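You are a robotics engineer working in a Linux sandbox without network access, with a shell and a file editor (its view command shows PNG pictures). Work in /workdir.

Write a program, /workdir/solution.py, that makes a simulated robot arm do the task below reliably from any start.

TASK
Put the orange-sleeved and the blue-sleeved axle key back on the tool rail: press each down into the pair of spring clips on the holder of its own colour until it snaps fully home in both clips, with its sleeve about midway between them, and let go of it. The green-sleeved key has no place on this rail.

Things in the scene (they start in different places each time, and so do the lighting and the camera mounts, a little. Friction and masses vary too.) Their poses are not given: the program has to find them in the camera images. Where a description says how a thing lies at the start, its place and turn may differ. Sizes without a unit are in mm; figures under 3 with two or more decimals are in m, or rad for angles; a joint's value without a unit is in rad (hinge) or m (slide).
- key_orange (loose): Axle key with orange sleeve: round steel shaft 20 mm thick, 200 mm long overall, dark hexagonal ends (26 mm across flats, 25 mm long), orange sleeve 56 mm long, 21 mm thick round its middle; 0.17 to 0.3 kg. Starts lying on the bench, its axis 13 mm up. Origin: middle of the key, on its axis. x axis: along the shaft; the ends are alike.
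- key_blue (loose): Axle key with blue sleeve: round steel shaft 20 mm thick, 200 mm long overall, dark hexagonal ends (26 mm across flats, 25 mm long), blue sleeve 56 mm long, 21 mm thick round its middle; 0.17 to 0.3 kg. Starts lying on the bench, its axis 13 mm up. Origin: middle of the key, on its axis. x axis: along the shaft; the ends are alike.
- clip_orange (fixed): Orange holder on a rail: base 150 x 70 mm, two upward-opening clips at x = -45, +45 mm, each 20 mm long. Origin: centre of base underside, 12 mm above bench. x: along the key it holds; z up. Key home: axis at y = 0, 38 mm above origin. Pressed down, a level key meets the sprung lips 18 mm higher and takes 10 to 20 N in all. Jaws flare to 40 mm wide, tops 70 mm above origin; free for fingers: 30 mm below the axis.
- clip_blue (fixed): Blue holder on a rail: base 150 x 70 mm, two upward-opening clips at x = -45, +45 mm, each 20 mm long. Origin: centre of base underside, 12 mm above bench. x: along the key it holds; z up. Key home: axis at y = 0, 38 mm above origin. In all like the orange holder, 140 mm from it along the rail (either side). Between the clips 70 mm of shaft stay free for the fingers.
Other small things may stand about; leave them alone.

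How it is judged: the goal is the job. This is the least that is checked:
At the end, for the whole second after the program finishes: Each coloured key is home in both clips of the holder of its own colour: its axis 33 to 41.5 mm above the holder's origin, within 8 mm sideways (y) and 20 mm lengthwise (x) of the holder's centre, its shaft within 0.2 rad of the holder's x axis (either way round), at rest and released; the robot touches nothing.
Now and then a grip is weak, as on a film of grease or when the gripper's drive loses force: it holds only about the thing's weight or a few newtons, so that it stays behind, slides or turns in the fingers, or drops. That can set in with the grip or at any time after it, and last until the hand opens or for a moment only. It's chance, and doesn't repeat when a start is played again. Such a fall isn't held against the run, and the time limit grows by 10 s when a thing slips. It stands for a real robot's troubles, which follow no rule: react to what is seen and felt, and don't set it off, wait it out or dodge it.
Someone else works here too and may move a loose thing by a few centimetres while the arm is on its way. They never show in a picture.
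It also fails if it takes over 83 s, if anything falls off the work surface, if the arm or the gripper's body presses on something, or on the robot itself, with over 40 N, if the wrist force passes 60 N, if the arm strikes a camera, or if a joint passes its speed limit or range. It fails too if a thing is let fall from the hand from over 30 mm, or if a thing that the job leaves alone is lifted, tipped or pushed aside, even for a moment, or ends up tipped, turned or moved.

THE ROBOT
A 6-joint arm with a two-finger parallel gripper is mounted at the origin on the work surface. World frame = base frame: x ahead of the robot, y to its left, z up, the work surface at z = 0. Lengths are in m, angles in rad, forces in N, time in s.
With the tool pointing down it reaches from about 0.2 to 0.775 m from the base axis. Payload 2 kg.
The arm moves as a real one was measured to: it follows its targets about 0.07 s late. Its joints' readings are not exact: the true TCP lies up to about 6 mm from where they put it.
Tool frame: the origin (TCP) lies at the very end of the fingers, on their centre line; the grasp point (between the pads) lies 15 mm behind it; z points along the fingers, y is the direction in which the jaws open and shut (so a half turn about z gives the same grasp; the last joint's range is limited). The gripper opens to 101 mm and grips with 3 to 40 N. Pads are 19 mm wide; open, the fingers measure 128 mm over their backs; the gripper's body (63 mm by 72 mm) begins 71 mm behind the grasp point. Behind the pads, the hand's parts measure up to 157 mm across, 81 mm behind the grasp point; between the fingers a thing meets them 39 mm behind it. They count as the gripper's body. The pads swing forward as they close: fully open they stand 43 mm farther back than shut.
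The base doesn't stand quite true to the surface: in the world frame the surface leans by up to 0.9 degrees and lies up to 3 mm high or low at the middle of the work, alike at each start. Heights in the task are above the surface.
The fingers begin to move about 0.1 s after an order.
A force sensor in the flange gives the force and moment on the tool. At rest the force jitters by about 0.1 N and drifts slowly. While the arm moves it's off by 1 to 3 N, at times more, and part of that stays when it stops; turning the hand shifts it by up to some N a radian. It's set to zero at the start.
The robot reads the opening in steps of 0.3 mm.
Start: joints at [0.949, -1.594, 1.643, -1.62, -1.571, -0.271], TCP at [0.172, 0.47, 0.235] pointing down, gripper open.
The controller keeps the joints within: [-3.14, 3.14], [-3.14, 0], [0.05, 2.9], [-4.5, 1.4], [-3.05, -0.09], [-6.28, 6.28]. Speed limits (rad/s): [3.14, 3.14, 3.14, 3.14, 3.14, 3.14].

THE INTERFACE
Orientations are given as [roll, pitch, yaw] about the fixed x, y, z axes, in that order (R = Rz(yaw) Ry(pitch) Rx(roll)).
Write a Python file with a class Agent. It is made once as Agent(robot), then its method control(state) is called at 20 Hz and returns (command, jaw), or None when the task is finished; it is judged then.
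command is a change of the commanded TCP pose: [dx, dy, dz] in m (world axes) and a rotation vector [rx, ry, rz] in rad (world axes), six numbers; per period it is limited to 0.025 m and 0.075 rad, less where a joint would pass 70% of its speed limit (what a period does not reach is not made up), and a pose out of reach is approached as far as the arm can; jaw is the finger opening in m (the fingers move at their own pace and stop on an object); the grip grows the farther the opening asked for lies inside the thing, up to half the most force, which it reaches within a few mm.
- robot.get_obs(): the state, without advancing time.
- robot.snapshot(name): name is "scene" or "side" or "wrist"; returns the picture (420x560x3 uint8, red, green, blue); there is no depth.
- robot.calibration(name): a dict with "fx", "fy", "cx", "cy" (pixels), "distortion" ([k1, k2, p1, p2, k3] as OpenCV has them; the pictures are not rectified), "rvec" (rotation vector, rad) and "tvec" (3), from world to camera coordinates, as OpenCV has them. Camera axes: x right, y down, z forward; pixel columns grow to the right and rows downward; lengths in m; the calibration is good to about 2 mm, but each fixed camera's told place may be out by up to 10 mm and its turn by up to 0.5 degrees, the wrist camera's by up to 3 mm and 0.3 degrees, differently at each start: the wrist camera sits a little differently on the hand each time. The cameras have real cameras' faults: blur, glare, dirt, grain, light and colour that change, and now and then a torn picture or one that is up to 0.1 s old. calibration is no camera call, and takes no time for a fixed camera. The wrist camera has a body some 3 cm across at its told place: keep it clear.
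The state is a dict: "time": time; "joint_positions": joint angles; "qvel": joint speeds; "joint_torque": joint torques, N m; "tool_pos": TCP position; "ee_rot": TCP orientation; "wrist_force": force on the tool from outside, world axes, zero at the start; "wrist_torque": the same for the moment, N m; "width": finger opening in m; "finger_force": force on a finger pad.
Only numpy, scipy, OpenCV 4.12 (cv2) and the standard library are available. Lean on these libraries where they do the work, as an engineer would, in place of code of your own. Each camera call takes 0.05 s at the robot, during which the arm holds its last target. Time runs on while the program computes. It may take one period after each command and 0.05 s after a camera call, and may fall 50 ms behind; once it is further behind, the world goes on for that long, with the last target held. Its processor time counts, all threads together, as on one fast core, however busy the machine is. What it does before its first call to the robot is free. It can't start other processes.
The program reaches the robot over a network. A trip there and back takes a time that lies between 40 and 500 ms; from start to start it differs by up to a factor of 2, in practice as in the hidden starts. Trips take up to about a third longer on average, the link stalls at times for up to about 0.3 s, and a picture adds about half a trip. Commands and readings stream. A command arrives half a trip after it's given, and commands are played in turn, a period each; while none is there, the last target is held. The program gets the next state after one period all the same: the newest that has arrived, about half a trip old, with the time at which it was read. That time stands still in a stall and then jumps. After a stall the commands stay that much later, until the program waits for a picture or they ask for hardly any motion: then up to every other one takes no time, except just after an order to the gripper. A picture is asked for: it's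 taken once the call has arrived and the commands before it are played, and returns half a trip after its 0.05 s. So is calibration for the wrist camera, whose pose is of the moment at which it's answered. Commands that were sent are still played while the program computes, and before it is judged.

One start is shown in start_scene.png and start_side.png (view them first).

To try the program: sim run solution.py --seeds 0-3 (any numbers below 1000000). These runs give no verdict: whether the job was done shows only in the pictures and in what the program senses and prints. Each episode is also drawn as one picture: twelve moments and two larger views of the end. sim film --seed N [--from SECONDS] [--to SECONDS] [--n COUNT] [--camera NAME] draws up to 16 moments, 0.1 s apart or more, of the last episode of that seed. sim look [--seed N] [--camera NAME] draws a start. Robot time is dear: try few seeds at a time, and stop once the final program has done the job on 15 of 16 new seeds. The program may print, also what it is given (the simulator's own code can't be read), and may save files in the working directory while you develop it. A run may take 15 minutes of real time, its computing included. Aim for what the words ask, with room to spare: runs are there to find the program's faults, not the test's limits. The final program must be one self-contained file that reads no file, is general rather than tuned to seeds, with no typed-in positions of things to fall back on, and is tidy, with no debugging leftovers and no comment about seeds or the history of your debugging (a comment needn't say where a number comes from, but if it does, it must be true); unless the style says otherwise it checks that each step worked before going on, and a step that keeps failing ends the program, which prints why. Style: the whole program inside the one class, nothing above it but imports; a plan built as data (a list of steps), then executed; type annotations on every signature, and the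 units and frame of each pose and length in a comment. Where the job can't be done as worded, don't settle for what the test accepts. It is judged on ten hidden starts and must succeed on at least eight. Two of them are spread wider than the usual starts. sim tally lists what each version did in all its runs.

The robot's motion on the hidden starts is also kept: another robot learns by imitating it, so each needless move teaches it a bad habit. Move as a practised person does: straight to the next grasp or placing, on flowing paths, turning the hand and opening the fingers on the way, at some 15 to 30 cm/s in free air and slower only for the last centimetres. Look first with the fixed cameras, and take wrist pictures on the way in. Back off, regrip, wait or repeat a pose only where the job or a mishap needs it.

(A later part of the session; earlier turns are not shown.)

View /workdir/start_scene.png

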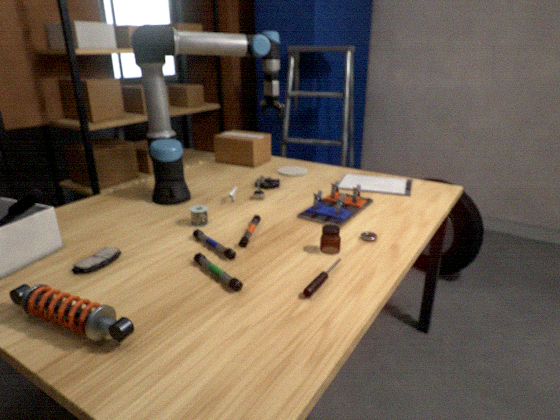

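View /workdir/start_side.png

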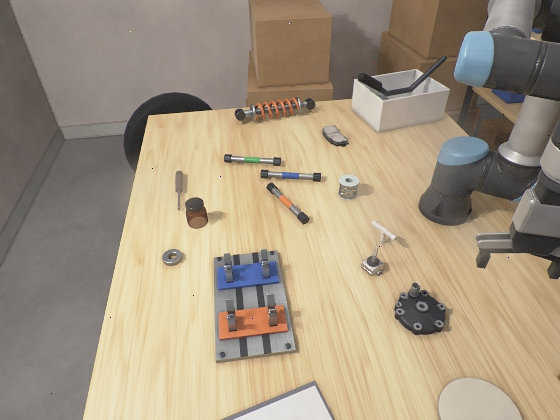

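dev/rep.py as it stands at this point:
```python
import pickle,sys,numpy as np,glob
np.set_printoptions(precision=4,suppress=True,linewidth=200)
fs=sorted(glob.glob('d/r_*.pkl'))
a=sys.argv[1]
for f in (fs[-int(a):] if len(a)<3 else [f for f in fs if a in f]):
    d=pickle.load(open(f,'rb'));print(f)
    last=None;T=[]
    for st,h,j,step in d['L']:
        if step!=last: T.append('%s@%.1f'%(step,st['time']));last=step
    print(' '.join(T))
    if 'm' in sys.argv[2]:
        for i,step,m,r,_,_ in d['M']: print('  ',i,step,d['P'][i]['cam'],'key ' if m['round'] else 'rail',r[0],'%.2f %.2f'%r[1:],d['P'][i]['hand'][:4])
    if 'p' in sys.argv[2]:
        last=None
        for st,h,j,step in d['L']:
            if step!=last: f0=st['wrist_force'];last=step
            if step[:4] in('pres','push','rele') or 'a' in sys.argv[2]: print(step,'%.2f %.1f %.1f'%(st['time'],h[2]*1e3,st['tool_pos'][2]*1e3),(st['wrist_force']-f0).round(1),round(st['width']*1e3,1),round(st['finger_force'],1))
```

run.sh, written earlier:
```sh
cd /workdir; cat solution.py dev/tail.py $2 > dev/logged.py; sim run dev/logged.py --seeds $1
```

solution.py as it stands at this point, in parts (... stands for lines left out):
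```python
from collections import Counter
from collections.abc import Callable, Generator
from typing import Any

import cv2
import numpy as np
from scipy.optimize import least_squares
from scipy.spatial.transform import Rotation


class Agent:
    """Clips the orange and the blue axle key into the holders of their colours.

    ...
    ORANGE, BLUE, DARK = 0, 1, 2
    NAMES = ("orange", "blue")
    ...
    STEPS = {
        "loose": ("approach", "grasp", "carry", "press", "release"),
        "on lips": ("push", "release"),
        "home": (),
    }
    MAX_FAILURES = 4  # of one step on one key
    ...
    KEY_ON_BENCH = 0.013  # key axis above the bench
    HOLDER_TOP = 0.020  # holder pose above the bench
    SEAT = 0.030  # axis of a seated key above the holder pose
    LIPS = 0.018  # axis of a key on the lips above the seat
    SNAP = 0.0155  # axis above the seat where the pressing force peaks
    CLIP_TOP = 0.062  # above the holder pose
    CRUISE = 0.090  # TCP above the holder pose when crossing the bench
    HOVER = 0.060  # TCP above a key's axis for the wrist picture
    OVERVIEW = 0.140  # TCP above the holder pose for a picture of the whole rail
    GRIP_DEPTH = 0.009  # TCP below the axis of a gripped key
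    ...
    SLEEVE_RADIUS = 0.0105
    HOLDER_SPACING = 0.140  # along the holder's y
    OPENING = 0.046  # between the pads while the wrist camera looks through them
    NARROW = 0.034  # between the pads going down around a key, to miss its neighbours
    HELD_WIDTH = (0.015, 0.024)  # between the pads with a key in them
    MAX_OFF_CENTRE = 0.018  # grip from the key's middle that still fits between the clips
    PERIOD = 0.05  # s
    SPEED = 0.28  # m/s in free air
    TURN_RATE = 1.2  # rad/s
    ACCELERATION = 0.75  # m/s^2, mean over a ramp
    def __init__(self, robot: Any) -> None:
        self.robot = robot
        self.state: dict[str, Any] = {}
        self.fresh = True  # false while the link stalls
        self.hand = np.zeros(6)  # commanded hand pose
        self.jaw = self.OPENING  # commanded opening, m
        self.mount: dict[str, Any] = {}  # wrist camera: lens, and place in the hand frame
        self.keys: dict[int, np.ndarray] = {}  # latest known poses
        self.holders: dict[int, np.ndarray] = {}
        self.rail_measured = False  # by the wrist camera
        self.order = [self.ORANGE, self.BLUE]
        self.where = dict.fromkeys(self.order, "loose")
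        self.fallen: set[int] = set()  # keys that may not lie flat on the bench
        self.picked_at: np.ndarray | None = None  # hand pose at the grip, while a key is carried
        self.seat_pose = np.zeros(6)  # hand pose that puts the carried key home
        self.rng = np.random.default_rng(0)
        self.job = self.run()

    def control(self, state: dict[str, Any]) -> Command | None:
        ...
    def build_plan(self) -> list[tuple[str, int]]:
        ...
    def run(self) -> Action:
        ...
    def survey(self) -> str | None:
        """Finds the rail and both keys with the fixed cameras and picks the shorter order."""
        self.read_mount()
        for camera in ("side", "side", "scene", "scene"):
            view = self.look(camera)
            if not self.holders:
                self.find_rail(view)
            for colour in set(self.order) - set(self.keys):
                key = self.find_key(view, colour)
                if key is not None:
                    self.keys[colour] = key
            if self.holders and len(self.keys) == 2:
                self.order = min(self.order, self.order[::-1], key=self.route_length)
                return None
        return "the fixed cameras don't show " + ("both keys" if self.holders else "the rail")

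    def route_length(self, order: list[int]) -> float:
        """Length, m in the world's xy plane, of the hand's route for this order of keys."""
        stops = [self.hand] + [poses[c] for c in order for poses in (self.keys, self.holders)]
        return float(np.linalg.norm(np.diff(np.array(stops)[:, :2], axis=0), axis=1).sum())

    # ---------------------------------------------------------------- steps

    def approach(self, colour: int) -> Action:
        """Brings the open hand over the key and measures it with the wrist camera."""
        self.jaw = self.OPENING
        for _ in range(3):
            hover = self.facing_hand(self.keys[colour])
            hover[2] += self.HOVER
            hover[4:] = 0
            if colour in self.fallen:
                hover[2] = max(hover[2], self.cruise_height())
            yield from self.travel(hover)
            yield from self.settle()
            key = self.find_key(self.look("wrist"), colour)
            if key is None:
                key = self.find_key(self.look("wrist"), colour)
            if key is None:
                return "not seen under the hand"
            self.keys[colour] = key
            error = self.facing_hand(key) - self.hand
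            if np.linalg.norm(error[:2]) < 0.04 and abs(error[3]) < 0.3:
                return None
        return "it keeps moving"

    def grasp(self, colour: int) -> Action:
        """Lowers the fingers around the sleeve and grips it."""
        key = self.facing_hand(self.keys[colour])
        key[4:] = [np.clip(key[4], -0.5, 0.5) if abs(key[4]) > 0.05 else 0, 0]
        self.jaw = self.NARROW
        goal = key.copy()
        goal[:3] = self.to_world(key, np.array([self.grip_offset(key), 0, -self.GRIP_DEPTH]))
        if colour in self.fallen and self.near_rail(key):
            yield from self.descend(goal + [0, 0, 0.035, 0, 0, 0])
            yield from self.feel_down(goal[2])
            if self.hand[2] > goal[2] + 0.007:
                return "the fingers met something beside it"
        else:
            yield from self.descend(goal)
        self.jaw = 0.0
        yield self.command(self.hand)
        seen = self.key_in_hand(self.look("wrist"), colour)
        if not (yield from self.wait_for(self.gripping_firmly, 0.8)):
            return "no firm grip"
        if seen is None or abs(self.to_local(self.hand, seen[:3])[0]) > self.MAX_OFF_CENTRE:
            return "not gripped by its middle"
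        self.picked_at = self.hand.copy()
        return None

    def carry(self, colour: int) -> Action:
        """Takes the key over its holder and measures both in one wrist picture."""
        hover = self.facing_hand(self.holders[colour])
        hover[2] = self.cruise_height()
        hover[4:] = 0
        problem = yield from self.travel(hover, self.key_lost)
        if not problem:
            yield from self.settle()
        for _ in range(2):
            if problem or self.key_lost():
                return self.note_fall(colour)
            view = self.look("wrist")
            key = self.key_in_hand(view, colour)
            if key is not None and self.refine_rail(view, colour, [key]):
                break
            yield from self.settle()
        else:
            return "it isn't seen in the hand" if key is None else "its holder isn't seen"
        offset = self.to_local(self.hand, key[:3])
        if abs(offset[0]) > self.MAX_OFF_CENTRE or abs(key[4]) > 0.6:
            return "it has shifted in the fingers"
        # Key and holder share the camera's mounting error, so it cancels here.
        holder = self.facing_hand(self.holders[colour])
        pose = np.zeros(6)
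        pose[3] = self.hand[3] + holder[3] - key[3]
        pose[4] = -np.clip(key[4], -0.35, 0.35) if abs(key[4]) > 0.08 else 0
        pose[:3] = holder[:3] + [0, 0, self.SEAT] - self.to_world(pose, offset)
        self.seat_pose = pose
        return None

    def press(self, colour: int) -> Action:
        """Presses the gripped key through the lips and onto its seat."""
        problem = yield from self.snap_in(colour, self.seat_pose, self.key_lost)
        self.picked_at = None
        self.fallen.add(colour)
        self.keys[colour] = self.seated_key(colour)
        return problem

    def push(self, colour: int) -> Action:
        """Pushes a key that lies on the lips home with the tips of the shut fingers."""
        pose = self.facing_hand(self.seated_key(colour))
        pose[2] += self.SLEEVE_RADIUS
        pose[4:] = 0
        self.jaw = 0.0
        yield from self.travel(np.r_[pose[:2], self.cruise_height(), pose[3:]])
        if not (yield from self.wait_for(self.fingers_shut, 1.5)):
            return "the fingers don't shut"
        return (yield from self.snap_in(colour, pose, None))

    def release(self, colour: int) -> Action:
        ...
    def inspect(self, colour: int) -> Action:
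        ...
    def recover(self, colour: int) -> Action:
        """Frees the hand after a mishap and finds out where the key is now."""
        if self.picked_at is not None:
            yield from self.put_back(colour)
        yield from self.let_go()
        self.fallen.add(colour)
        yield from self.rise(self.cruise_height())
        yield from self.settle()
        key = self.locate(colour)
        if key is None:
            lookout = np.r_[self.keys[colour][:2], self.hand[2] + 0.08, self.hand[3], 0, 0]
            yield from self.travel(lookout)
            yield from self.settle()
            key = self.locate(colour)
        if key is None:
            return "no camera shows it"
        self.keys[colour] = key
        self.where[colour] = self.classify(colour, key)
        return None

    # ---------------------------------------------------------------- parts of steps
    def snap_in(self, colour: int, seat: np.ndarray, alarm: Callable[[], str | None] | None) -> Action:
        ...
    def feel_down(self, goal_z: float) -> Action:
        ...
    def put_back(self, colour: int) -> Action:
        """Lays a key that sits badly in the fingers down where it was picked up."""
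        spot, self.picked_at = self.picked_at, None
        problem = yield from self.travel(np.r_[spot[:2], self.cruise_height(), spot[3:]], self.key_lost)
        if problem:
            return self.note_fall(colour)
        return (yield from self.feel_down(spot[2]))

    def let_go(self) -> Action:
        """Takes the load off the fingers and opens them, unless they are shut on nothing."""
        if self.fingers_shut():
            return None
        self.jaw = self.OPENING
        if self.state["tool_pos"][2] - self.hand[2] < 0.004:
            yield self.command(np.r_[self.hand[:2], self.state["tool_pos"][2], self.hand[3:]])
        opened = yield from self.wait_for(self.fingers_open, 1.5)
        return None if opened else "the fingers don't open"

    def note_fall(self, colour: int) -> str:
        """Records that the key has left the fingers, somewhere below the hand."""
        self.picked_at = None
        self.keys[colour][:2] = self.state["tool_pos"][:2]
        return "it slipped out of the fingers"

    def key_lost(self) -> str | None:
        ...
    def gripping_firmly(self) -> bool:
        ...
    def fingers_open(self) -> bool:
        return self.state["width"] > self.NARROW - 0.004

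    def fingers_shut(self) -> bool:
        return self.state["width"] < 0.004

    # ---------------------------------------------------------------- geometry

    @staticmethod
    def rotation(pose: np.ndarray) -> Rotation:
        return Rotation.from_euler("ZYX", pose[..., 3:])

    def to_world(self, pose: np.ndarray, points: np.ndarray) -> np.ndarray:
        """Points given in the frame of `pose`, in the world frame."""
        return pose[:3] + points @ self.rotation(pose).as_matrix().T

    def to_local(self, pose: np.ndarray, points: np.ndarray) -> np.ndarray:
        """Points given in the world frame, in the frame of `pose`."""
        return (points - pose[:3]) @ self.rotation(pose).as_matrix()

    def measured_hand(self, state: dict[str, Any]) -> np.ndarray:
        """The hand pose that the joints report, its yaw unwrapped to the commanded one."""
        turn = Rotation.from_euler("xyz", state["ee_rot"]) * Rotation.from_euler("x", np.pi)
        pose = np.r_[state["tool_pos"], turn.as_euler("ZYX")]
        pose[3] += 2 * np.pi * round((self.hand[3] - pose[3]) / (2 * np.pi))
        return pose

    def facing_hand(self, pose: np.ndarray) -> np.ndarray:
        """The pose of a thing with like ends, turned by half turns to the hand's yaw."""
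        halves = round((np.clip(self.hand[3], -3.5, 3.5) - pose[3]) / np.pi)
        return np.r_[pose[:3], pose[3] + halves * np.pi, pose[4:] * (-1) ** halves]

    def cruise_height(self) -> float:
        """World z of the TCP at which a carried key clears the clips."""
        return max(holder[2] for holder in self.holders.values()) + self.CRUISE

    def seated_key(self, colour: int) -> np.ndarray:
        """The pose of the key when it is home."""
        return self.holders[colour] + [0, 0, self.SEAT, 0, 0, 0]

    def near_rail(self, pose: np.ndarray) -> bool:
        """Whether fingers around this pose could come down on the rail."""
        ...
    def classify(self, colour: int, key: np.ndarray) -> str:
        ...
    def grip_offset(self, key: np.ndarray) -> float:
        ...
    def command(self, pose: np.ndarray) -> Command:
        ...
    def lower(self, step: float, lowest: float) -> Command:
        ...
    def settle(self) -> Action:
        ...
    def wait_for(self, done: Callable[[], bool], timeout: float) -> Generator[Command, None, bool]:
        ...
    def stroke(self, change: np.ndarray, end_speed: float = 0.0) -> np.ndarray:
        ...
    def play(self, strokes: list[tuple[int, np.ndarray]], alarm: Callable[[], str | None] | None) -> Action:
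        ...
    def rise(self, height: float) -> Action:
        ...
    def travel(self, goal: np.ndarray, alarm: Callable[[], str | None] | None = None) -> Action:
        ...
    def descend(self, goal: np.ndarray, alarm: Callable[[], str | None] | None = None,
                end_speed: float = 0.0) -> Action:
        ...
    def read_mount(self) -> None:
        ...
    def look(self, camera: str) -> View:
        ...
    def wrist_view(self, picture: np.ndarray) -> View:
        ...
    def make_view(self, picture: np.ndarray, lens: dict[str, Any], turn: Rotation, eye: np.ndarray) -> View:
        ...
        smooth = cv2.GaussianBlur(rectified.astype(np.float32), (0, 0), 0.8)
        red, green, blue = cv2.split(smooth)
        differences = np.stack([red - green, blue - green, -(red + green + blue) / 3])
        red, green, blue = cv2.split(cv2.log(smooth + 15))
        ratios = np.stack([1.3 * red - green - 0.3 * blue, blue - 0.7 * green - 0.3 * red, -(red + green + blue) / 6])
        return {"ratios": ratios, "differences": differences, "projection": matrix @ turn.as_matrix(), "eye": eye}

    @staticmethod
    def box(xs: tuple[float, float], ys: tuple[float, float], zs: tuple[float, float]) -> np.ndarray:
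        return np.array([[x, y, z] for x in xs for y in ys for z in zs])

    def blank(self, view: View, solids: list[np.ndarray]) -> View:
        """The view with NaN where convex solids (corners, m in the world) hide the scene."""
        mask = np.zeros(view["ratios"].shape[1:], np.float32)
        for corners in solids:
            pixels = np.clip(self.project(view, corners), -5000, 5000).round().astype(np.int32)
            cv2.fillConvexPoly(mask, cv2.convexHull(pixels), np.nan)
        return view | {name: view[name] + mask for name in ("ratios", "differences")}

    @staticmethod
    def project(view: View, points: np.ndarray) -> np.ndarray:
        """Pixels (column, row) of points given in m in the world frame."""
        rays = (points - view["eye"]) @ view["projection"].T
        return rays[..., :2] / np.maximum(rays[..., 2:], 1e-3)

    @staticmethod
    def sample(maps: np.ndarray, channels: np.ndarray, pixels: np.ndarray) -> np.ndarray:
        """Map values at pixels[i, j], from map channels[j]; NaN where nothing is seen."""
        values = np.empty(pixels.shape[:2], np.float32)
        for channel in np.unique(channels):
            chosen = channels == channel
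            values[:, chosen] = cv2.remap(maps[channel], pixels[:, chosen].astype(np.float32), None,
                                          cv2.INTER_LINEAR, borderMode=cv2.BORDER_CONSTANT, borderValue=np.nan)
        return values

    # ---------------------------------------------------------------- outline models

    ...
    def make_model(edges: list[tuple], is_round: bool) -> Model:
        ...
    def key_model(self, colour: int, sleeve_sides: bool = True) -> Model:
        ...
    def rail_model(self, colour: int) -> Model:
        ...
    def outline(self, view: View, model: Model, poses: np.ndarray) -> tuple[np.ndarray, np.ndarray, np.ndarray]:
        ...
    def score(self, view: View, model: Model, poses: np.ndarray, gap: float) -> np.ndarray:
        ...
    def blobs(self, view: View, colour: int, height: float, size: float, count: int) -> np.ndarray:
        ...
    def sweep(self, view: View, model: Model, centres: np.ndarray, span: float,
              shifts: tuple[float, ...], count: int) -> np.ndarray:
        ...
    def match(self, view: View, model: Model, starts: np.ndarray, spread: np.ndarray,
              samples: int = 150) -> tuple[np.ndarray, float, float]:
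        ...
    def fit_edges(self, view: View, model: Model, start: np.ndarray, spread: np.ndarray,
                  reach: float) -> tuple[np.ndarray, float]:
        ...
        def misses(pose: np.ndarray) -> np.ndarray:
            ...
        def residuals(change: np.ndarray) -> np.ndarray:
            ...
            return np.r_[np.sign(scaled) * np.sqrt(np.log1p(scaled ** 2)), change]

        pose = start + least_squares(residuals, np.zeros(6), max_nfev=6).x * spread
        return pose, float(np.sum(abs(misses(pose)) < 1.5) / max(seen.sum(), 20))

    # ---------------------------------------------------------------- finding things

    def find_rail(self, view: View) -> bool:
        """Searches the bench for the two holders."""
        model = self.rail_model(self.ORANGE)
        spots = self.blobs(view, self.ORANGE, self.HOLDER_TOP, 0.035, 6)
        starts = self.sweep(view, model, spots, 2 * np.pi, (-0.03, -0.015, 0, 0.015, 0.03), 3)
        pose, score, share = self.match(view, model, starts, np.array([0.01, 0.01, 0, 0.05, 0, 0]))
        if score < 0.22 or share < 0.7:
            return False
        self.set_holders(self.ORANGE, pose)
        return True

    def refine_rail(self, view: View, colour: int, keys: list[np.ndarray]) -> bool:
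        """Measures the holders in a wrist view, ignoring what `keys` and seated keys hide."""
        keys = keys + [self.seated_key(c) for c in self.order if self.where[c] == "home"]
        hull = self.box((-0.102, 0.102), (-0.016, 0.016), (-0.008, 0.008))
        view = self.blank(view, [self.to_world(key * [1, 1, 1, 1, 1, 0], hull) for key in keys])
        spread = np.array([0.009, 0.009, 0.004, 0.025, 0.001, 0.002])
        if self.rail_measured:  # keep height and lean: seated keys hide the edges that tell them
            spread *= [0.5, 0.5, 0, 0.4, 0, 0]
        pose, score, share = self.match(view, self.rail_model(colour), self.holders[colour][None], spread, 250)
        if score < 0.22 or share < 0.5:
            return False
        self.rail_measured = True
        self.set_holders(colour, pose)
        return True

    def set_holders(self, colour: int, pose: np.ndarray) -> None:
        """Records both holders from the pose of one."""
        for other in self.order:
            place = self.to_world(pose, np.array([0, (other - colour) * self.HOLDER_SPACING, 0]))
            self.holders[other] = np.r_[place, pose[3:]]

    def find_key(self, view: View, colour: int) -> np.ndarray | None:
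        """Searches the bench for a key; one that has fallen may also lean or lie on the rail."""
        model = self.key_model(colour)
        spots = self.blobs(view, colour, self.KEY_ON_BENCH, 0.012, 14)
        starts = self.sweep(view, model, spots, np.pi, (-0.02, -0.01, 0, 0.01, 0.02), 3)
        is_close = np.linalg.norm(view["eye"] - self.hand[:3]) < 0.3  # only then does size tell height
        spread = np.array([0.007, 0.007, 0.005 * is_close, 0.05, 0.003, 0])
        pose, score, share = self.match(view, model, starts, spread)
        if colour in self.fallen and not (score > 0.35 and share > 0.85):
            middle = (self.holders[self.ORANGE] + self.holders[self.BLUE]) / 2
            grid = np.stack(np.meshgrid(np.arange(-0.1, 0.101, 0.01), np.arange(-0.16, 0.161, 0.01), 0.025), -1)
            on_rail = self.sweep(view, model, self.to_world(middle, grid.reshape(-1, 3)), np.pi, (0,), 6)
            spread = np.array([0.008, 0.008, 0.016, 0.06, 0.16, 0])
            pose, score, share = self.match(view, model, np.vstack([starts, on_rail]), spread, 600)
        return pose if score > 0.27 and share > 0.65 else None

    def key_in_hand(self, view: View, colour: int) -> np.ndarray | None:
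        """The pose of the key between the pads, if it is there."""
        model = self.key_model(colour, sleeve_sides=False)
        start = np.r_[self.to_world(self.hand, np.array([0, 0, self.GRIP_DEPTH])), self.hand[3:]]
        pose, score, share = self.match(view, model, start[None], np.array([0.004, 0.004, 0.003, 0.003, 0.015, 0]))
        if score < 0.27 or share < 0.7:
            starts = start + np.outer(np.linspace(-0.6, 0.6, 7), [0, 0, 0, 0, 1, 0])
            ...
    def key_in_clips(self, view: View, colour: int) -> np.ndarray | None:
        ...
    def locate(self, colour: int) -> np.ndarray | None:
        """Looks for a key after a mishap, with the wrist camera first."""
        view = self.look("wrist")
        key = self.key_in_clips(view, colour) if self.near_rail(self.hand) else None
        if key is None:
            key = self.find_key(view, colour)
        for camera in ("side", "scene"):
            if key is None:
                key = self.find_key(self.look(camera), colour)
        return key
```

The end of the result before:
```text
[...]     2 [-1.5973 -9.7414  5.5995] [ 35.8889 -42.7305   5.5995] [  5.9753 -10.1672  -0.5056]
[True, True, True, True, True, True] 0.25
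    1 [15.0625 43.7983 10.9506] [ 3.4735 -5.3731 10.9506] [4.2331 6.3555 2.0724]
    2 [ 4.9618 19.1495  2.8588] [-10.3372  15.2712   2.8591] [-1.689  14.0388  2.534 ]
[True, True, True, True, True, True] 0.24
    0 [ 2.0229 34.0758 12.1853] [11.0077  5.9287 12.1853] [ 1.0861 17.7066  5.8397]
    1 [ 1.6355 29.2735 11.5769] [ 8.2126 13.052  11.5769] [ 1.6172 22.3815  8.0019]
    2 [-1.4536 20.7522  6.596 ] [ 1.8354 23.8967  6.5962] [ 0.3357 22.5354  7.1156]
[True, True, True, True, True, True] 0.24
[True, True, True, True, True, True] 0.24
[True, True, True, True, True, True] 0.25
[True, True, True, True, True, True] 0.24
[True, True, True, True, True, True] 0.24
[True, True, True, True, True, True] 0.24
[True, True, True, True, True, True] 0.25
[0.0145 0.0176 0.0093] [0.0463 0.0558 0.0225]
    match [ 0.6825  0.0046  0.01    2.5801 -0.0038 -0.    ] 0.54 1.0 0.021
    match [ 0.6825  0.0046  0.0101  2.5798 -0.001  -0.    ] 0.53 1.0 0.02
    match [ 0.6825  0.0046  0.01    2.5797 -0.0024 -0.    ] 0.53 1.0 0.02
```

```bash
cd /workdir; python3 - <<'E'
s=open('solution.py').read()
def rep(a,b):
    global s
    assert s.count(a)==1,(s.count(a),a)
    s=s.replace(a,b)
def between(a,b,new):
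    global s
    i=s.index(a);j=s.index(b,i);s=s[:i]+new+s[j:]
between('        self.read_mount()\n','    def route_length','''        self.read_mount()
        for _ in range(3):
            views = [self.look("side"), self.look("scene")]
            if not self.holders:
                rail = self.triangulate(views, [self.find_rail(view) for view in views])
                if rail is not None:
                    self.set_holders(self.ORANGE, rail)
            for colour in set(self.order) - set(self.keys):
                key = self.triangulate(views, [self.find_key(view, colour, False) for view in views])
                if key is not None:
                    self.keys[colour] = key
            if self.holders and len(self.keys) == 2:
                self.order = min(self.order, self.order[::-1], key=self.route_length)
                return None
        return "the fixed cameras don't show " + ("both keys" if self.holders else "the rail")

''')
between('    def find_rail','    def refine_rail','''    @staticmethod
    def triangulate(views: list[View], poses: list[np.ndarray | None]) -> np.ndarray | None:
        """The first pose seen, moved in xy to where the lines of sight that agree with it meet."""
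        seen = [(view["eye"], pose) for view, pose in zip(views, poses) if pose is not None]
        if not seen:
            return None
        first = seen[0][1]
        # Rows of a least-squares problem for the point: its height, then its distance from each line.
        rows, values = [np.array([[0.0, 0.0, 1.0]])], [first[2:3]]
        for eye, pose in seen:
            if np.linalg.norm(pose[:3] - first[:3]) < 0.09:
                rows.append(null_space((pose[:3] - eye)[None]).T)
                values.append(rows[-1] @ eye)
        point = np.linalg.lstsq(np.vstack(rows), np.concatenate(values))[0]
        return np.r_[point[:2], first[2:]]

    def find_rail(self, view: View) -> np.ndarray | None:
        """Searches the bench for the two holders; gives the pose of the orange one."""
        model = self.rail_model(self.ORANGE)
        spots = self.blobs(view, self.ORANGE, self.HOLDER_TOP, 0.035, 6)
        starts = self.sweep(view, model, spots, 2 * np.pi, (-0.03, -0.015, 0, 0.015, 0.03), 3)
        pose, score, share = self.match(view, model, starts, np.array([0.01, 0.01, 0, 0.05, 0, 0]))
        return pose if score > 0.2 and share > 0.7 else None

''')
rep("from scipy.optimize","from scipy.linalg import null_space\nfrom scipy.optimize")
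rep('''        spread = np.array([0.009, 0.009, 0.004, 0.025, 0.001, 0.002])
        if self.rail_measured:  # keep height and lean: seated keys hide the edges that tell them
            spread *= [0.5, 0.5, 0, 0.4, 0, 0]
        pose, score, share = self.match(view, self.rail_model(colour), self.holders[colour][None], spread, 250)
        if score < 0.22 or share < 0.5:
''','''        starts = self.holders[colour][None]
        if self.rail_measured:  # keep height and lean: seated keys hide the edges that tell them
            spread = np.array([0.005, 0.005, 0, 0.01, 0, 0])
        else:
            spread = np.array([0.009, 0.009, 0.004, 0.025, 0.001, 0.002])
            starts = starts + np.outer([-0.022, 0, 0.022], [0, 1, 0, 0, 0, 0])
        pose, score, share = self.match(view, self.rail_model(colour), starts, spread, 250)
        if score < 0.25 or share < 0.55:
''')
rep('''colour: int) -> np.ndarray | None:
        """Searches the bench for a key; one that has fallen may also lean or lie on the rail."""''','''colour: int, fallen: bool) -> np.ndarray | None:
        """Searches the bench for a key; a `fallen` one may also lean or lie on the rail."""''')
rep("if colour in self.fallen and not (score","if fallen and not (score")
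rep('''            key = self.find_key(view, colour)
        for camera''','''            key = self.find_key(view, colour, True)
        for camera''')
rep("key = self.find_key(self.look(camera), colour)","key = self.find_key(self.look(camera), colour, True)")
between('    def approach','    def grasp','''    def approach(self, colour: int) -> Action:
        """Brings the open hand over the key and measures it with the wrist camera."""
        self.jaw = self.OPENING
        for _ in range(3):
            hover = self.facing_hand(self.keys[colour])
            hover[2] = self.hover_height(colour)
            hover[4:] = 0
            yield from self.travel(hover)
            yield from self.settle()
            key = self.find_key(self.look("wrist"), colour, colour in self.fallen)
            if key is None:
                key = self.find_key(self.look("wrist"), colour, True)
            if key is None:
                return "not seen under the hand"
            self.keys[colour] = key
            if self.classify(colour, key) != "loose":
                return "it lies in its clips already"
            error = self.facing_hand(key) - self.hand
            if np.linalg.norm(error[:2]) < 0.04 and abs(error[3]) < 0.3:
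                return None
        return "it keeps moving"

''')
rep("if colour in self.fallen and self.near_rail(key):","if colour in self.fallen:  # anything may be lying beside it")
rep('''        if seen is None or abs(self.to_local(self.hand, seen[:3])[0]) > self.MAX_OFF_CENTRE:
            return "not gripped by its middle"
        self.picked_at = self.hand.copy()
''','''        if seen is not None and abs(self.to_local(self.hand, seen[:3])[0]) > self.MAX_OFF_CENTRE:
            return "not gripped by its middle"
        self.carrying = True
''')
rep('''        self.jaw = 0.0
        yield self.command(self.hand)
        seen''','''        self.jaw, self.picked_at = 0.0, self.hand.copy()
        yield self.command(self.hand)
        seen''')
rep('''        hover[2] = self.cruise_height()
        hover[4:] = 0
        problem''','''        hover[2] = max(self.cruise_height(), self.hand[2] + 0.05)
        hover[4:] = 0
        problem''')
rep('''        else:
            return "it isn't seen in the hand" if key is None else "its holder isn't seen"
''','''        else:
            if key is None and self.state["finger_force"] < 0.2:
                return self.note_fall(colour)
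            return "it isn't seen in the hand" if key is None else "its holder isn't seen"
''')
rep('''        self.picked_at = None
        self.fallen.add(colour)
        self.keys[colour] = self.seated_key(colour)''','''        self.carrying = False
        self.keys[colour] = self.seated_key(colour)''')
between('        if self.picked_at is not None:','        key = self.locate(colour)','''        if self.carrying:
            yield from self.put_back(colour)
        problem = yield from self.let_go()
        if problem:
            return problem
        self.jaw = self.OPENING
        yield from self.rise(self.hover_height(colour))
        yield from self.settle()
''')
rep("self.hand[2] + 0.08, self.hand[3], 0, 0]","self.cruise_height() + 0.1, self.hand[3], 0, 0]")
rep('''        self.where[colour] = self.classify(colour, key)
''','''        self.where[colour] = self.classify(colour, key)
        if np.linalg.norm(key[:3] - self.picked_at[:3]) > 0.02:
            self.fallen.add(colour)
''')
rep("spot, self.picked_at = self.picked_at, None","spot, self.carrying = self.picked_at, False")
rep('''        """Takes the load off the fingers and opens them, unless they are shut on nothing."""
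        if self.fingers_shut():''','''        """Takes the load off the fingers and opens them, unless they hold nothing."""
        if self.key_lost():''')
rep('''        self.picked_at = None
        self.keys[colour][:2]''','''        self.carrying = False
        self.keys[colour][:2]''')
rep('''        self.picked_at: np.ndarray | None = None  # hand pose at the grip, while a key is carried
''','''        self.carrying = False
        self.picked_at = np.zeros(6)  # hand pose at the latest grip
''')
rep("# keys that may not lie flat on the bench","# keys that have come down somewhere else")
rep('''    def seated_key''','''    def hover_height(self, colour: int) -> float:
        """World z of the TCP for a wrist picture of a key; above the clips for a stray one."""
        key = self.keys[colour]
        stray = colour in self.fallen or key[2] > self.holders[colour][2] + self.SEAT / 2
        return max(key[2] + self.HOVER, self.cruise_height() if stray else 0)

    def seated_key''')
open('solution.py','w').write(s)
E
cat > dev/f_drop.py <<'E'

import json
Logged=Agent
class Agent(Logged):
    def fault(s,out):
        if not hasattr(s,'spec'): s.spec=json.load(open('/workdir/dev/spec.json'));s.left=0;s.weak=False;s.done=set()
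        for i,(kind,nth,par) in enumerate(s.spec):
            if i in s.done or not s.step or int(s.step[-1])!=s.order[nth]: continue
            H=s.holders[s.order[nth]]
            hit=False
            if kind=='stay': hit=s.step[:5]=='carry'
            if kind=='drop': hit=s.step[:5]=='carry' and s.hand[2]>.08 and np.linalg.norm(s.hand[:2]-H[:2])<par
            if kind=='weak': hit=s.step[:5]=='press' and s.hand[2]<par
            if kind=='late': hit=s.step[:5]=='press' and s.hand[2]<par
            if hit:
                s.done.add(i);print('inject',kind,round(s.state['time'],2))
                if kind=='weak': s.weak=True
                else: s.left=5
        if s.jaw>.02: s.weak=False
        if s.left: s.left-=1;return out[0],.027
        if s.weak: return out[0],.0203
        return out
E
echo '[["stay",0,0],["weak",0,0.062],["drop",1,0.3]]' > dev/spec.json; bash dev/run.sh 11 dev/f_drop.py;  python3 dev/rep.py 1 mp
```

```text
seed 11: ran (33.37 s, 0.97 s of it while the program computed)
  peaks (forces smoothed over 0.04 s; joint_speed as a share of its limit): {'wrist_N': 22.72, 'joint_speed': 0.5}
  printed:
    inject stay 5.47
    6.2 s, orange key, carry: it slipped out of the fingers.
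    inject weak 11.76
    12.7 s, orange key, press: no snap felt.
    inject drop 20.99
    21.7 s, blue key, carry: it slipped out of the fingers.
    Both keys are home.
    /workdir/d/r_1799218705694.pkl
seed 11 drawn, picture: /workdir/pics/film_32_11.png
1 run
d/r_1799218705694.pkl
approach0@0.0 grasp0@4.1 carry0@5.5 recover0@6.2 approach0@6.3 grasp0@7.1 carry0@8.3 press0@11.0 recover0@12.7 push0@13.7 approach1@16.3 grasp1@18.5 carry1@19.8 recover1@21.7 approach1@21.8 grasp1@23.0 carry1@26.7 press1@28.5 release1@30.4 inspect1@30.7 inspect0@31.6
   1  scene rail [ 0.4984  0.2326  0.02    6.0998 -0.      0.    ] 0.57 0.99 [0.1718 0.4696 0.235  1.22  ]
   1  scene rail [0.484  0.2208 0.02   6.1032 0.     0.    ] 0.31 0.81 [0.1718 0.4696 0.235  1.22  ]
   1  scene key  [ 0.4518 -0.2624  0.013   2.1326 -0.0042 -0.    ] 0.43 0.86 [0.1718 0.4696 0.235  1.22  ]
   1  scene key  [ 0.4431 -0.2842  0.013   2.1474  0.0065  0.    ] 0.46 0.95 [0.1718 0.4696 0.235  1.22  ]
   1  scene key  [ 0.6581 -0.1005  0.013   1.3125 -0.0028  0.    ] 0.49 1.00 [0.1718 0.4696 0.235  1.22  ]
   1  scene key  [ 0.6429 -0.115   0.013   1.3515  0.0043 -0.    ] 0.56 0.95 [0.1718 0.4696 0.235  1.22  ]
   2 approach0 wrist key  [ 0.4403 -0.2606  0.0014  2.1529  0.0003  0.    ] 0.66 1.00 [ 0.4453 -0.2784  0.073   2.1326]
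   3 grasp0 wrist key  [ 0.4394 -0.265   0.0021  2.1538  0.0098 -0.    ] 0.43 1.00 [ 0.4394 -0.2652 -0.0076  2.1529]
   4 recover0 wrist key  [ 0.4402 -0.2635  0.0015  2.1528  0.0014  0.    ] 0.52 1.00 [ 0.4407 -0.2525  0.1011  2.1738]
   5 approach0 wrist key  [ 0.4404 -0.2642  0.0019  2.1517 -0.0022  0.    ] 0.61 1.00 [ 0.4402 -0.2635  0.0615  2.1528]
   6 grasp0 wrist key  [ 0.4401 -0.2644  0.002   2.1512  0.0082 -0.    ] 0.42 1.00 [ 0.4404 -0.2642 -0.0071  2.1517]
   7 carry0 wrist key  [ 0.4905  0.2264  0.1189  2.9586 -0.0073 -0.    ] 0.45 1.00 [0.4906 0.2249 0.11   2.9582]
   7 carry0 wrist rail [0.4906 0.2378 0.0158 6.1098 0.0003 0.002 ] 0.52 0.96 [0.4906 0.2249 0.11   2.9582]
   8 recover0 wrist rail [0.4901 0.2377 0.0158 6.1104 0.0003 0.002 ] 0.69 0.95 [0.4907 0.2364 0.1061 2.9678]
   8 recover0 wrist key  [ 0.4903  0.2372  0.062   6.1108 -0.0063  0.002 ] 0.70 1.00 [0.4907 0.2364 0.1061 2.9678]
   9 approach1 wrist key  [ 0.5554  0.2248  0.0053  1.3228 -0.0009 -0.    ] 0.56 1.00 [ 0.6506 -0.1111  0.073   4.4541]
   10 grasp1 wrist key  [ 0.6433 -0.0956  0.0058  4.4671  0.0148 -0.    ] 0.42 1.00 [ 0.6427 -0.0956 -0.0037  4.4644]
   11 recover1 wrist rail [0.5143 0.3758 0.0161 6.1116 0.0003 0.002 ] 0.58 0.97 [0.5504 0.2428 0.1061 3.3904]
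   11 recover1 wrist key  [0.5173 0.3637 0.0551 6.1093 0.221  0.002 ] 0.11 0.21 [0.5504 0.2428 0.1061 3.3904]
   11 recover1 wrist key  [0.588  0.1327 0.0063 0.5184 0.0031 0.    ] 0.50 0.91 [0.5504 0.2428 0.1061 3.3904]
   12 approach1 wrist key  [ 0.5859  0.1345  0.005   0.5294 -0.0082 -0.    ] 0.68 1.00 [0.588  0.1327 0.1061 3.66  ]
   13 grasp1 wrist key  [ 0.586   0.1343  0.005   3.671   0.0052 -0.    ] 0.43 1.00 [ 0.5859  0.1345 -0.004   3.671 ]
   14 carry1 wrist key  [ 0.5132  0.3772  0.1174  2.9672 -0.0051  0.    ] 0.44 1.00 [0.5143 0.3758 0.1061 2.97  ]
   14 carry1 wrist rail [0.5177 0.3749 0.0161 6.1103 0.0003 0.002 ] 0.48 0.92 [0.5143 0.3758 0.1061 2.97  ]
   15 inspect1 wrist rail [0.5179 0.375  0.0161 6.1069 0.0003 0.002 ] 0.55 0.97 [0.5188 0.3735 0.1561 2.9715]
   15 inspect1 wrist key  [ 0.5176  0.3749  0.0451  6.111  -0.0072  0.002 ] 0.66 1.00 [0.5188 0.3735 0.1561 2.9715]
   16 inspect0 wrist rail [0.4938 0.2373 0.0158 6.109  0.0003 0.002 ] 0.53 0.95 [0.5188 0.3735 0.1561 2.9715]
   16 inspect0 wrist key  [ 0.4925  0.2375  0.0447  6.1108 -0.0061  0.002 ] 0.66 1.00 [0.5188 0.3735 0.1561 2.9715]
press0 11.03 109.8 109.7 [0. 0. 0.] 18.8 17.8
press0 11.32 108.3 109.8 [-0.1 -0.2  0.1] 18.8 17.8
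press0 11.37 104.5 109.8 [-0.1 -0.2 -0. ] 18.8 17.8
press0 11.41 98.5 109.7 [-0.4 -0.7  0. ] 18.8 17.8
press0 11.46 90.9 109.0 [-0.1 -0.9  0.4] 18.8 17.8
press0 11.52 83.1 106.3 [0.1 1.  1.3] 18.8 17.8
press0 11.57 75.5 101.6 [-0.6  2.3  1. ] 18.8 17.8
press0 11.62 69.2 95.0 [0.6 2.1 0.7] 18.8 17.8
press0 11.67 64.8 87.4 [-0.5  0.9 -0.1] 18.8 17.8
press0 11.71 62.3 80.9 [ 0.7  0.7 -0.6] 18.8 17.8
press0 11.76 60.9 73.7 [ 1.   1.2 -0. ] 18.8 17.8
press0 11.82 60.6 67.1 [ 0.9  0.4 -0.2] 18.8 17.8
press0 11.86 59.1 64.0 [-0.6  1.2 -0.5] 18.8 17.8
press0 11.92 57.6 61.5 [ 0.1  1.2 -0.4] 18.8 17.8
press0 11.95 56.1 60.7 [0.2 1.1 0.2] 19.8 2.3
press0 12.01 54.6 59.8 [-0.6  1.1  5.7] 20.4 1.5
press0 12.06 53.1 58.6 [-0.6 -0.8  4.5] 20.4 1.1
press0 12.12 51.6 57.0 [-0.2 -0.7  4.6] 20.4 1.1
press0 12.17 50.1 55.5 [-0.6 -1.1  4.6] 20.4 1.1
press0 12.21 48.6 54.2 [-0.6 -1.5  4.3] 20.4 1.1
press0 12.27 47.1 52.5 [-0.4 -1.5  4.5] 20.4 1.1
press0 12.32 45.6 51.0 [-0.1 -1.5  3.8] 20.4 1.1
press0 12.37 44.1 49.5 [-0.4 -1.8  4.5] 20.4 1.1
press0 12.41 42.6 48.3 [-0.1 -1.3  4.9] 20.4 1.1
press0 12.45 41.1 47.0 [-0.7 -1.1  4.6] 20.4 1.1
press0 12.52 39.6 45.0 [-1.1 -1.2  3.8] 20.4 1.1
press0 12.57 38.5 43.5 [-0.7 -1.7  3.8] 20.4 1.1
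press0 12.62 37.9 42.0 [-0.8 -1.8  4.1] 20.4 1.2
push0 13.66 106.1 103.9 [0. 0. 0.] 45.9 0.0
push0 13.93 106.1 106.1 [-0.1  0.7 -1.8] 45.9 0.0
push0 13.98 106.1 106.1 [ 0.   0.5 -1.7] 45.9 0.0
push0 14.03 106.1 106.1 [-0.1  0.9 -1.3] 45.9 0.0
push0 14.07 106.1 106.1 [ 0.   0.6 -1. ] 44.0 0.0
push0 14.12 106.1 106.1 [-0.   0.7 -1.2] 38.0 0.0
push0 14.17 106.1 106.1 [-0.1  0.5 -1. ] 32.5 0.0
push0 14.23 106.1 106.1 [ 0.1  0.6 -0.8] 23.9 0.0
push0 14.28 106.1 106.1 [ 0.2  0.5 -0.8] 18.8 0.0
push0 14.32 106.1 106.1 [ 0.1  0.6 -0.8] 12.4 0.0
push0 14.38 106.1 106.1 [-0.   0.6 -0.7] 6.1 0.0
push0 14.43 105.9 106.1 [-0.1  0.4 -0.7] 0.3 0.0
push0 14.47 104.0 106.1 [ 0.2  0.7 -0.7] 0.0 0.0
push0 14.53 99.8 106.1 [ 0.1  0.6 -0.4] -0.0 0.0
push0 14.58 94.3 106.0 [-0.1  0.5 -0.2] -0.0 0.0
push0 14.62 88.9 105.2 [0.3 0.9 0.4] -0.0 0.0
push0 14.68 84.4 102.6 [-0.4  0.9  1.9] -0.0 0.0
push0 14.73 81.7 97.4 [-0.4  1.5 -0. ] -0.0 0.0
push0 14.78 80.3 92.9 [0.1 1.1 0. ] -0.0 0.0
push0 14.82 80.3 87.8 [-0.3  1.3 -0.6] -0.0 0.0
push0 14.88 78.8 83.8 [-0.5  1.8 -0.3] -0.0 0.0
push0 14.93 77.3 81.1 [-0.1  1.1 -0.2] -0.0 0.0
push0 14.97 75.8 80.3 [ 0.1  0.6 -0.3] -0.0 0.0
push0 15.03 74.3 79.6 [-0.2  0.9  0.1] -0.0 0.0
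push0 15.08 72.8 78.2 [-0.2  0.8  0.3] -0.0 0.0
push0 15.11 71.3 77.4 [-0.1  0.6  0.1] -0.0 0.0
push0 15.11 71.3 77.4 [-0.1  0.6  0.1] -0.0 0.0
push0 15.11 71.3 77.4 [-0.1  0.6  0.1] -0.0 0.0
push0 15.11 71.3 77.4 [-0.1  0.6  0.1] -0.0 0.0
push0 15.33 69.8 73.3 [-3.1  0.3  8.5] 0.0 4.2
push0 15.38 68.3 73.0 [-2.8  0.6 12.2] 0.0 6.0
push0 15.43 66.8 72.5 [-1.9  0.7 13.7] 0.0 7.0
push0 15.47 65.6 72.1 [-2.4  0.4 15.5] 0.0 7.7
push0 15.53 64.7 71.2 [-1.3  1.  17.5] 0.0 8.7
push0 15.57 63.4 69.9 [ 1.7  1.1 13.1] 0.0 6.6
push0 15.62 61.9 68.2 [3.9 1.  6.5] 0.0 3.2
push0 15.68 60.4 66.4 [-0.4  1.1  1.5] -0.0 1.8
push0 15.72 58.9 65.4 [-1.   0.6 12.7] 0.0 5.8
push0 15.78 57.6 64.0 [-1.3  0.  10.8] 0.0 4.9
push0 15.82 56.9 62.7 [-1.7  0.8  6.8] 0.0 3.1
push0 15.88 56.7 60.9 [-1.2  0.2  3. ] -0.0 1.2
push0 15.93 56.7 59.2 [-0.1  0.3 -0.2] -0.0 0.0
push0 15.97 56.2 57.8 [-0.1  1.2 -0.8] -0.0 0.0
push0 16.02 55.7 57.0 [-0.1  0.9 -0.4] -0.0 0.0
push0 16.08 55.2 56.7 [-0.4  1.1 -0.1] -0.0 0.0
push0 16.12 55.0 56.6 [-0.1  0.8 -0.2] -0.0 0.0
push0 16.18 54.6 56.2 [ 0.1  0.9 -0.1] -0.0 0.0
push0 16.23 54.1 55.7 [-0.   0.6 -0.5] -0.0 0.0
push0 16.27 53.7 55.3 [-1.   0.4  3.7] 0.0 2.1
press1 28.51 105.9 105.9 [0. 0. 0.] 18.8 17.7
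press1 28.72 104.4 105.9 [ 0.3 -0.6  0.1] 18.8 17.7
press1 28.76 100.8 105.9 [-0.  -0.7  0.2] 18.8 17.7
press1 28.81 94.9 105.8 [-0.1 -0.9  0.4] 18.8 17.7
press1 28.86 87.7 105.0 [ 0.7 -1.2  1.3] 18.8 17.7
press1 28.92 80.3 101.9 [ 1.7 -1.7  1.7] 18.8 17.7
press1 28.97 73.0 97.1 [ 1.8 -2.1  1.9] 18.8 17.7
press1 29.02 66.9 90.4 [ 1.1 -0.7  0.3] 18.8 17.7
press1 29.06 62.7 84.4 [ 0.4 -0.6 -1. ] 18.8 17.7
press1 29.11 60.2 77.7 [ 1.5 -0.6  0.1] 18.8 17.7
press1 29.16 58.9 71.2 [ 0.3  0.1 -0.4] 18.8 17.7
press1 29.21 58.9 65.6 [ 0.9 -0.8  0.4] 18.8 17.7
press1 29.27 57.4 61.3 [ 1.3 -1.2 -0. ] 18.8 17.7
press1 29.32 55.9 59.3 [ 0.7 -1.1  0.6] 18.8 17.7
press1 29.37 54.4 58.5 [ 0.4 -1.2  0.9] 18.8 17.7
press1 29.42 52.9 57.8 [ 1.  -1.6  1.1] 18.8 17.7
press1 29.47 51.4 56.5 [ 1.2 -1.1  1.4] 18.8 17.7
press1 29.51 49.9 55.2 [ 0.8 -1.4  1.2] 18.8 17.7
press1 29.57 48.4 53.5 [-0.3 -6.7  6. ] 18.8 18.3
press1 29.60 46.9 52.7 [-1.3 -8.2  8.8] 18.8 18.6
press1 29.67 45.4 51.4 [-1.4 -5.  17.2] 18.8 19.4
press1 29.72 43.9 50.4 [-0.9 -4.1 19.5] 18.8 19.7
press1 29.77 42.7 49.2 [ 0.4 -3.1 16.7] 18.8 19.4
press1 29.81 41.4 47.9 [ 1.4 -3.2 13.7] 18.8 19.1
press1 29.87 39.9 45.8 [ 1.2 -2.7  9.4] 18.8 18.6
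press1 29.91 38.4 44.3 [ 1.1 -2.3  6.3] 18.8 18.3
press1 29.97 37.0 42.5 [ 1.  -2.3  3.5] 18.8 18.0
press1 30.01 36.2 41.2 [ 0.9 -1.6  1.5] 18.8 17.7
press1 30.07 35.9 39.3 [ 0.2 -2.  -1.7] 18.8 17.9
press1 30.11 35.9 37.9 [ 0.9 -1.5 -3.6] 18.8 18.1
press1 30.17 35.4 36.2 [ 0.6 -1.4 -5.9] 18.8 18.4
press1 30.21 34.9 35.4 [ 0.8 -1.4 -6.6] 18.8 18.4
press1 30.27 34.4 35.0 [ 0.8 -1.5 -5.9] 18.8 18.5
press1 30.31 33.9 34.9 [ 0.  -1.8 -4. ] 18.8 18.7
release1 30.36 34.7 34.7 [0. 0. 0.] 18.8 19.4
release1 30.41 34.7 34.6 [-1.7 -0.6  5.3] 18.8 20.0
release1 30.46 34.7 34.5 [-3.8 -2.1 10.9] 18.8 20.5
release1 30.52 34.7 34.6 [-1.3 -0.6  3.4] 18.8 19.8
release1 30.55 34.7 34.7 [ 1.8  0.8 -5.8] 19.5 9.2
release1 30.61 34.7 34.7 [ 4.4  2.8 -1. ] 25.8 0.0
```

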